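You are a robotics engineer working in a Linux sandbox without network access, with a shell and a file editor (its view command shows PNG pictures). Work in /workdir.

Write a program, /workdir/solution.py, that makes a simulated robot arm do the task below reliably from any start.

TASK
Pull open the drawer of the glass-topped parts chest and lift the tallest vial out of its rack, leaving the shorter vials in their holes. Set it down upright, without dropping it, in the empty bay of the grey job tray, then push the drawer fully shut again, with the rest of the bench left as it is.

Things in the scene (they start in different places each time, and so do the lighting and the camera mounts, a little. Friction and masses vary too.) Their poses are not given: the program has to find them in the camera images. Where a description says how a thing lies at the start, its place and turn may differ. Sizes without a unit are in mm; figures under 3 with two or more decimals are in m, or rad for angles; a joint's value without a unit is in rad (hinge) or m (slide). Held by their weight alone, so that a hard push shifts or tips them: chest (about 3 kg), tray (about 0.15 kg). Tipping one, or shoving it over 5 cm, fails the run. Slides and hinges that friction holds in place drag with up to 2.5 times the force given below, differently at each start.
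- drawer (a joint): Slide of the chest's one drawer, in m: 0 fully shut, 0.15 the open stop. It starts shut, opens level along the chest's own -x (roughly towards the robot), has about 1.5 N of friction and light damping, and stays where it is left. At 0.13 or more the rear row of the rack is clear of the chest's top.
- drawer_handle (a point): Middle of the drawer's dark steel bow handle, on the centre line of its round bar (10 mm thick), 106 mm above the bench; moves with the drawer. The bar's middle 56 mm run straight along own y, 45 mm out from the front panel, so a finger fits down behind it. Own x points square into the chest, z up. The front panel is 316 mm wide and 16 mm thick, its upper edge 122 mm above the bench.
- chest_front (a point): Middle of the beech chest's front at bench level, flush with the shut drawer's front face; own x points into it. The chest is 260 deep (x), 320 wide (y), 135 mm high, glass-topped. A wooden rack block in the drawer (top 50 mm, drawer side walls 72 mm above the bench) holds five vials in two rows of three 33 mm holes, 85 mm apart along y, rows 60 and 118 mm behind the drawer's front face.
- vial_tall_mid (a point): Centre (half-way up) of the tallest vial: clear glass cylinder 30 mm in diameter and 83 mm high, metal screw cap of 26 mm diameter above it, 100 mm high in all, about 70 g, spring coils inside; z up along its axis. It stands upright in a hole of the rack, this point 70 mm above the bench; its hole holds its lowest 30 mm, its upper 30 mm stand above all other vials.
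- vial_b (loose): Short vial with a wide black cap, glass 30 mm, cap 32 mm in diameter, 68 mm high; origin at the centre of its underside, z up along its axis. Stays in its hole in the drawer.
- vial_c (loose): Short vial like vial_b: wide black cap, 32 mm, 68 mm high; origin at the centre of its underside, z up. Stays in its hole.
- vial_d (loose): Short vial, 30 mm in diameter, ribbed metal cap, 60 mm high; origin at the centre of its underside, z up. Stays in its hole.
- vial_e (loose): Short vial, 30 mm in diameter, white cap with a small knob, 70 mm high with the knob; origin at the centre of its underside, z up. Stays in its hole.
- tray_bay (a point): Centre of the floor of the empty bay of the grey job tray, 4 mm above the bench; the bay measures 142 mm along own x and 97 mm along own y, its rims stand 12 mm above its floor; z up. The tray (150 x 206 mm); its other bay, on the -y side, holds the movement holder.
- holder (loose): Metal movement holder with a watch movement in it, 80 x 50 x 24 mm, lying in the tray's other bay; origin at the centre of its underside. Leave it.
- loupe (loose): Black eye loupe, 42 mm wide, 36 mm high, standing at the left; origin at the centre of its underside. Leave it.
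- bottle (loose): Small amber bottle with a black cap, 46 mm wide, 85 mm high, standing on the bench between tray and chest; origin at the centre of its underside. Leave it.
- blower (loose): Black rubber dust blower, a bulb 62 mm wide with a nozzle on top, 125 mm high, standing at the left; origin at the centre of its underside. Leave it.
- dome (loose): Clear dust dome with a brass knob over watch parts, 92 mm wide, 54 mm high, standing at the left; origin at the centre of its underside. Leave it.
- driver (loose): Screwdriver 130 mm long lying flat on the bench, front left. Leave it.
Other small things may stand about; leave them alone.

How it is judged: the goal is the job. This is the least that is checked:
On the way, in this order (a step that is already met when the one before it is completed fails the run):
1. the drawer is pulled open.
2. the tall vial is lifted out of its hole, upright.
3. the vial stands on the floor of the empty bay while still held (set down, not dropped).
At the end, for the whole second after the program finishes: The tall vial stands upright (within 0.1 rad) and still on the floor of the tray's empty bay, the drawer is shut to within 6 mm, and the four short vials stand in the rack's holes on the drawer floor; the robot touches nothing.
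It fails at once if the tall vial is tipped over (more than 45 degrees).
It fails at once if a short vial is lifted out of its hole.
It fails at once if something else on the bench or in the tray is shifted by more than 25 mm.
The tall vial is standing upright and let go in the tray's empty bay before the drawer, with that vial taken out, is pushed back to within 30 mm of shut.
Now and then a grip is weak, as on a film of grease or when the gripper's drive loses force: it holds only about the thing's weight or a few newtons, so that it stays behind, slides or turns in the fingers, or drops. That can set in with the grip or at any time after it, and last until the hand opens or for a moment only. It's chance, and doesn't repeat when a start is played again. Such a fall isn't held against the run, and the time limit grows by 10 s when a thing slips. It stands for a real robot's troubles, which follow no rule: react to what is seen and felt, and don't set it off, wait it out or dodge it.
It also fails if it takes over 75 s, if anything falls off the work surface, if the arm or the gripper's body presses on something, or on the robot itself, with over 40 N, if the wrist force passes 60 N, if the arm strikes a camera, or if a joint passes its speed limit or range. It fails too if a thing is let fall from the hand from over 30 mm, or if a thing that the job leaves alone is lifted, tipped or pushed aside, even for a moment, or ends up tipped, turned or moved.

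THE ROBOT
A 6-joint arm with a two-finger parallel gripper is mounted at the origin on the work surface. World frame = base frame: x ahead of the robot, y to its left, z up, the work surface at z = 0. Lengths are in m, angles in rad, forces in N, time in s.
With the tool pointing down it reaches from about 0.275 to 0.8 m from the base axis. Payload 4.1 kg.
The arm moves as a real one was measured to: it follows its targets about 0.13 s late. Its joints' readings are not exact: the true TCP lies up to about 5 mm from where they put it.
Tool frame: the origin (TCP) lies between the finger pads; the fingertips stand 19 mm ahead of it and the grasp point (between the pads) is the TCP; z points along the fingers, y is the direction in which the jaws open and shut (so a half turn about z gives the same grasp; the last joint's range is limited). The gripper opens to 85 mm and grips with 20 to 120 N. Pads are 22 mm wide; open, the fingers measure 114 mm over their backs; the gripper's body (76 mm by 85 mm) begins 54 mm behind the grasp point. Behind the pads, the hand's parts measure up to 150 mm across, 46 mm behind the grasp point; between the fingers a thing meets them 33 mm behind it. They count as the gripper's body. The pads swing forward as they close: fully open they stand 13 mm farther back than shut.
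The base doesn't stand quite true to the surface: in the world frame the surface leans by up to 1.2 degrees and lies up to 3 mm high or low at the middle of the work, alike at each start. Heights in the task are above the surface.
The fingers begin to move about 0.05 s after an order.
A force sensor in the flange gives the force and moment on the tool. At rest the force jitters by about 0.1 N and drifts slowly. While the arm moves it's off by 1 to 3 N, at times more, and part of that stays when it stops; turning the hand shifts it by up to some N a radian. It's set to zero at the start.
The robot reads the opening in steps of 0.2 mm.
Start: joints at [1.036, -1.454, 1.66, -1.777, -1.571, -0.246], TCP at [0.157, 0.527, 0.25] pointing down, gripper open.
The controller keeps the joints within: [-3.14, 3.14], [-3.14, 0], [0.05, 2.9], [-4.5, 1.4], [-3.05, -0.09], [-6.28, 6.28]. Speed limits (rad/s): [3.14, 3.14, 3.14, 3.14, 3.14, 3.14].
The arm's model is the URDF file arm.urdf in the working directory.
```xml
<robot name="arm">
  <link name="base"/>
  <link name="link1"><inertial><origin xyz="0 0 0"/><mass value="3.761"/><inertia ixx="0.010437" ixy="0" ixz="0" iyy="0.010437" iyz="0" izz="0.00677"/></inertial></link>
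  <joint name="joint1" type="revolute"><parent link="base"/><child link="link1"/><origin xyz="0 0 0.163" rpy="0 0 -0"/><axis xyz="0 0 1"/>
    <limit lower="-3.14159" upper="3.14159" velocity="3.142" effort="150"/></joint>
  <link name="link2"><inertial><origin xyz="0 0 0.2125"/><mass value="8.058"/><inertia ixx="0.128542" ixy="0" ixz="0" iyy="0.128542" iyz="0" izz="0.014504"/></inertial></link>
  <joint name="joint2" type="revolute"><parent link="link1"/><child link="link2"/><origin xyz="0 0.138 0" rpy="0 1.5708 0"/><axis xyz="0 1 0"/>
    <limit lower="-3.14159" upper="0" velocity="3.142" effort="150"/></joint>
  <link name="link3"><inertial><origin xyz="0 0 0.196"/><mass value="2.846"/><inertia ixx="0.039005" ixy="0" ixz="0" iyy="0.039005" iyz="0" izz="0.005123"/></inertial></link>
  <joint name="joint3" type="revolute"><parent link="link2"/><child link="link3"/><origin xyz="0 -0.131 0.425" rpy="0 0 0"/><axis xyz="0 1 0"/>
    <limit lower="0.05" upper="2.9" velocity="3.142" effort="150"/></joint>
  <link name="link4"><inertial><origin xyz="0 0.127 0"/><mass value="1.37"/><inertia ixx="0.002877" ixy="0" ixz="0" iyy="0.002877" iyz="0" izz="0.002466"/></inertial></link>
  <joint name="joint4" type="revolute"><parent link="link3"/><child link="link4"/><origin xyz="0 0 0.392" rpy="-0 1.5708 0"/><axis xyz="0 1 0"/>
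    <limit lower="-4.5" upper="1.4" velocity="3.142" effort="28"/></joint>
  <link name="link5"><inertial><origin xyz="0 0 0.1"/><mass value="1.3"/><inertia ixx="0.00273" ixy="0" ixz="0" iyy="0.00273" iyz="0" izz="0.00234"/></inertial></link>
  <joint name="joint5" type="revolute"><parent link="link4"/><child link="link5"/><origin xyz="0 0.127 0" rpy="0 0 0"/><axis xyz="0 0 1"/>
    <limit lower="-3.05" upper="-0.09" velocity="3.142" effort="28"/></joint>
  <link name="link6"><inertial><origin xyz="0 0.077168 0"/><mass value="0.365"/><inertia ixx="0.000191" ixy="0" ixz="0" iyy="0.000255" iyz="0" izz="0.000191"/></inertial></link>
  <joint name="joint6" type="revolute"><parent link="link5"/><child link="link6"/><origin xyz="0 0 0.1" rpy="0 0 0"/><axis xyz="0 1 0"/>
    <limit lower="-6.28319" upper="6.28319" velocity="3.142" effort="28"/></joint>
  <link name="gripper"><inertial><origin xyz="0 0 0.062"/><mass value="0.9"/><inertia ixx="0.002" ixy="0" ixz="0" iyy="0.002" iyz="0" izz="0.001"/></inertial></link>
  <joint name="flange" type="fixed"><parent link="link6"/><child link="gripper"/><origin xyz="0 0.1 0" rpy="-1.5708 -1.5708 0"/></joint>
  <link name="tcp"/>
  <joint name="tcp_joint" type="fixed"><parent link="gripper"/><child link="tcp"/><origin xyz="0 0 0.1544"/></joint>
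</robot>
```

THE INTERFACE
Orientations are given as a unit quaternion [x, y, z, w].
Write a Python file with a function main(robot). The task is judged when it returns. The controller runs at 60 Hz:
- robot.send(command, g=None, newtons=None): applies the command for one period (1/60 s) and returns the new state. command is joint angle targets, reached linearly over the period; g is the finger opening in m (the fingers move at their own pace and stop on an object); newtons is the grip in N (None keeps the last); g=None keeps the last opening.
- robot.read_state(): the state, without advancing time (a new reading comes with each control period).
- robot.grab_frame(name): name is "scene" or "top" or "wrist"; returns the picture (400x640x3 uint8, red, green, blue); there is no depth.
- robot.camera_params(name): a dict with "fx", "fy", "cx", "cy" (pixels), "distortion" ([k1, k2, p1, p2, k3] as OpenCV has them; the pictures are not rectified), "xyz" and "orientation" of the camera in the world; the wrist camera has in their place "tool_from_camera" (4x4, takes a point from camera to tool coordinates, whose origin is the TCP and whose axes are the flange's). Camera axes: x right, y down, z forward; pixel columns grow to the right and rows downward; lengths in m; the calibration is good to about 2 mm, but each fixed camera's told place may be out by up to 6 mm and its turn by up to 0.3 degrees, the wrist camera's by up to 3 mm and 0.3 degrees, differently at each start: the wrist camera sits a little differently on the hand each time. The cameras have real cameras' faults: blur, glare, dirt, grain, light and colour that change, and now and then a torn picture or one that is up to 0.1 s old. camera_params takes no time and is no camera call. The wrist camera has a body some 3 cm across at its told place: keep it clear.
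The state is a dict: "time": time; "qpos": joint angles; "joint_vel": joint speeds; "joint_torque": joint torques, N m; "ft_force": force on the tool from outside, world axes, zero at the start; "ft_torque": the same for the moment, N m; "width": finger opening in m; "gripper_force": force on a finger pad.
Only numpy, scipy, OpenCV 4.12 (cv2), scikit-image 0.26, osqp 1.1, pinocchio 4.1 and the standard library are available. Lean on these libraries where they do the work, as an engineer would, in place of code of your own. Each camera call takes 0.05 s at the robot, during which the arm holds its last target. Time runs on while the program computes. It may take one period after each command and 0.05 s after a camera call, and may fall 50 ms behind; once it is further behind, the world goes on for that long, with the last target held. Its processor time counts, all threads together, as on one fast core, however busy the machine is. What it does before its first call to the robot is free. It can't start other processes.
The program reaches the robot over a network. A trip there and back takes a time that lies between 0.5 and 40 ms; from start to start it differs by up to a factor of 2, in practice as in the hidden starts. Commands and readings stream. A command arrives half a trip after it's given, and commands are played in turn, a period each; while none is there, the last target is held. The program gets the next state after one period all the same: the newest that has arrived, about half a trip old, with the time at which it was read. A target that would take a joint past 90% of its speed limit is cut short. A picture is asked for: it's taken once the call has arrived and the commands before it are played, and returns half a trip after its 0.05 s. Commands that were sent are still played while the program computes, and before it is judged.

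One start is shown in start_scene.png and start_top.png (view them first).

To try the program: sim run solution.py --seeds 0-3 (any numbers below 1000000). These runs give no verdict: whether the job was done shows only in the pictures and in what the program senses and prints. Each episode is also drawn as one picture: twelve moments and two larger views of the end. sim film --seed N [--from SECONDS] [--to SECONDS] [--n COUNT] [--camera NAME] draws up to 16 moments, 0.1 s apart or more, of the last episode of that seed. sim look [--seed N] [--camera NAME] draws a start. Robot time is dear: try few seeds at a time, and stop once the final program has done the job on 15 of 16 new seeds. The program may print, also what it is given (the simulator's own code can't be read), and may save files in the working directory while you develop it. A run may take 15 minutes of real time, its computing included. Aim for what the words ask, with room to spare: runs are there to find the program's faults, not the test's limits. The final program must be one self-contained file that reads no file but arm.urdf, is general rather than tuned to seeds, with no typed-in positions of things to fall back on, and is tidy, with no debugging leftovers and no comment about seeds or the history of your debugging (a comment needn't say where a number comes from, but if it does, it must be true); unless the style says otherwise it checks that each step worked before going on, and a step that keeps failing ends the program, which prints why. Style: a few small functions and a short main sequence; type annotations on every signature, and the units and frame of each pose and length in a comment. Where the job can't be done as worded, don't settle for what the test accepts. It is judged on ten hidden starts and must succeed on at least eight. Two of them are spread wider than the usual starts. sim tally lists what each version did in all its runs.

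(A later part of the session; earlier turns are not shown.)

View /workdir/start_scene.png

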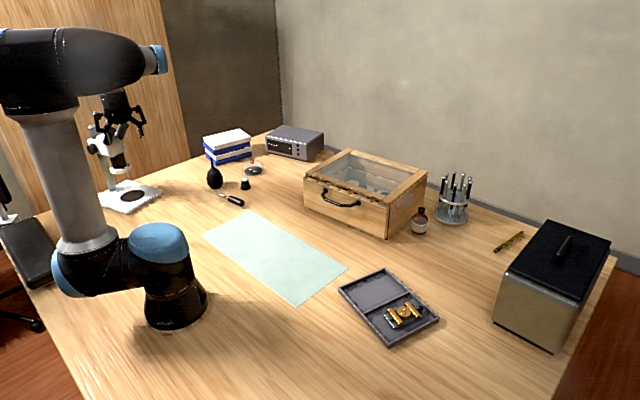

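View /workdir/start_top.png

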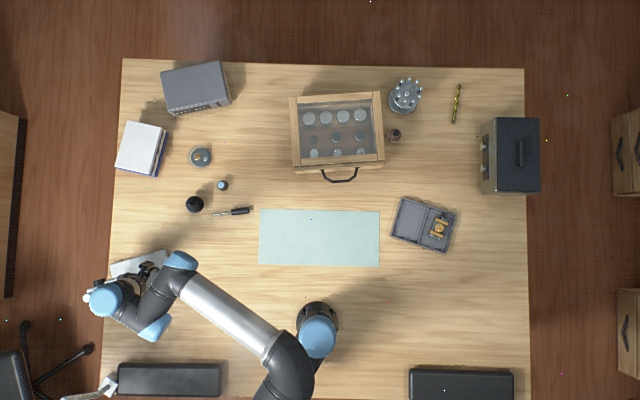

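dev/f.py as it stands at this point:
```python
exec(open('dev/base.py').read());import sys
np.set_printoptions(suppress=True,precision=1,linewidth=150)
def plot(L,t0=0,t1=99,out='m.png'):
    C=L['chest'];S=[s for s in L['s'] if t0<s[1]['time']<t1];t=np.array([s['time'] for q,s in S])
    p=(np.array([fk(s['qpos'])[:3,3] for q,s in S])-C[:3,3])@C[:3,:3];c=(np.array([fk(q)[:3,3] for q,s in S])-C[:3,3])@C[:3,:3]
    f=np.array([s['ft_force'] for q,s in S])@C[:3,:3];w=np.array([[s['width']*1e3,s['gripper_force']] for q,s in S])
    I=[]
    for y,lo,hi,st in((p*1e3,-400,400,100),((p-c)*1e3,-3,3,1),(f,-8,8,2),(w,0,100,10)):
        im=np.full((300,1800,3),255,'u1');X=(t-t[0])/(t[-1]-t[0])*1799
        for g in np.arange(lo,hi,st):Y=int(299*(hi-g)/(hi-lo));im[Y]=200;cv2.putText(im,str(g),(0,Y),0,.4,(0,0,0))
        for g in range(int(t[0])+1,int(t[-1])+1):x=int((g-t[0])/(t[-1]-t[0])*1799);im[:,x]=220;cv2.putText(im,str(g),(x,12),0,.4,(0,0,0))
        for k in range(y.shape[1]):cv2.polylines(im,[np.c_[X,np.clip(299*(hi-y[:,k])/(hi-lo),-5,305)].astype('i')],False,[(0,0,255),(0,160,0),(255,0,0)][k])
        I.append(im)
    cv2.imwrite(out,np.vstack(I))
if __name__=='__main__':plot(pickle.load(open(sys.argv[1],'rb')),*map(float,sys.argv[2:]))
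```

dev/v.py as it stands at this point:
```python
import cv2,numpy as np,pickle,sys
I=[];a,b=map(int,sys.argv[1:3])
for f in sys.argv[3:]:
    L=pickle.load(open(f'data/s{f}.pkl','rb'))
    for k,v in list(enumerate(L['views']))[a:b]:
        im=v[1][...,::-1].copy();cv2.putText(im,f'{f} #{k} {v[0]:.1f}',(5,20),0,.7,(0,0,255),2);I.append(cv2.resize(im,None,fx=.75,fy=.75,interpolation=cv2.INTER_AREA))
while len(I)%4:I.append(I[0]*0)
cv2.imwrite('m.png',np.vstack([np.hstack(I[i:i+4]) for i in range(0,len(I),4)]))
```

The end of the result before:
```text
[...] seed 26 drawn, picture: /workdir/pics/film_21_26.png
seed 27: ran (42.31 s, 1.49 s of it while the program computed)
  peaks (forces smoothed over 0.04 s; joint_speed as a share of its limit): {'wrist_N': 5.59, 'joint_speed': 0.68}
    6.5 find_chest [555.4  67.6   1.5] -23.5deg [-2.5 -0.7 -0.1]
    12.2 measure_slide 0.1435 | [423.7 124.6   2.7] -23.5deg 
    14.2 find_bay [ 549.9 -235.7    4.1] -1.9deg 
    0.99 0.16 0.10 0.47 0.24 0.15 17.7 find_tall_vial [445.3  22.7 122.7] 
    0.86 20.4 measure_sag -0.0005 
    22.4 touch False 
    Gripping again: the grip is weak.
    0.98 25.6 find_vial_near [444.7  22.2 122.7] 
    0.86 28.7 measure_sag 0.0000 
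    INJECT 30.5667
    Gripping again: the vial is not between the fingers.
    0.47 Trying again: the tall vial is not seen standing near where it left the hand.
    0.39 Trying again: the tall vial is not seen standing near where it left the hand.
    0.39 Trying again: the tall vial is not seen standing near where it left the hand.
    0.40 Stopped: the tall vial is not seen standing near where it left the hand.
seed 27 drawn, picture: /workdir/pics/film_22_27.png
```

```bash
cd /workdir; python3 dev/f.py data/s25.pkl 23 29; cp m.png m2.png; python3 dev/v.py 6 14 24 25 26 27
```

View /workdir/m.png

View /workdir/m2.png

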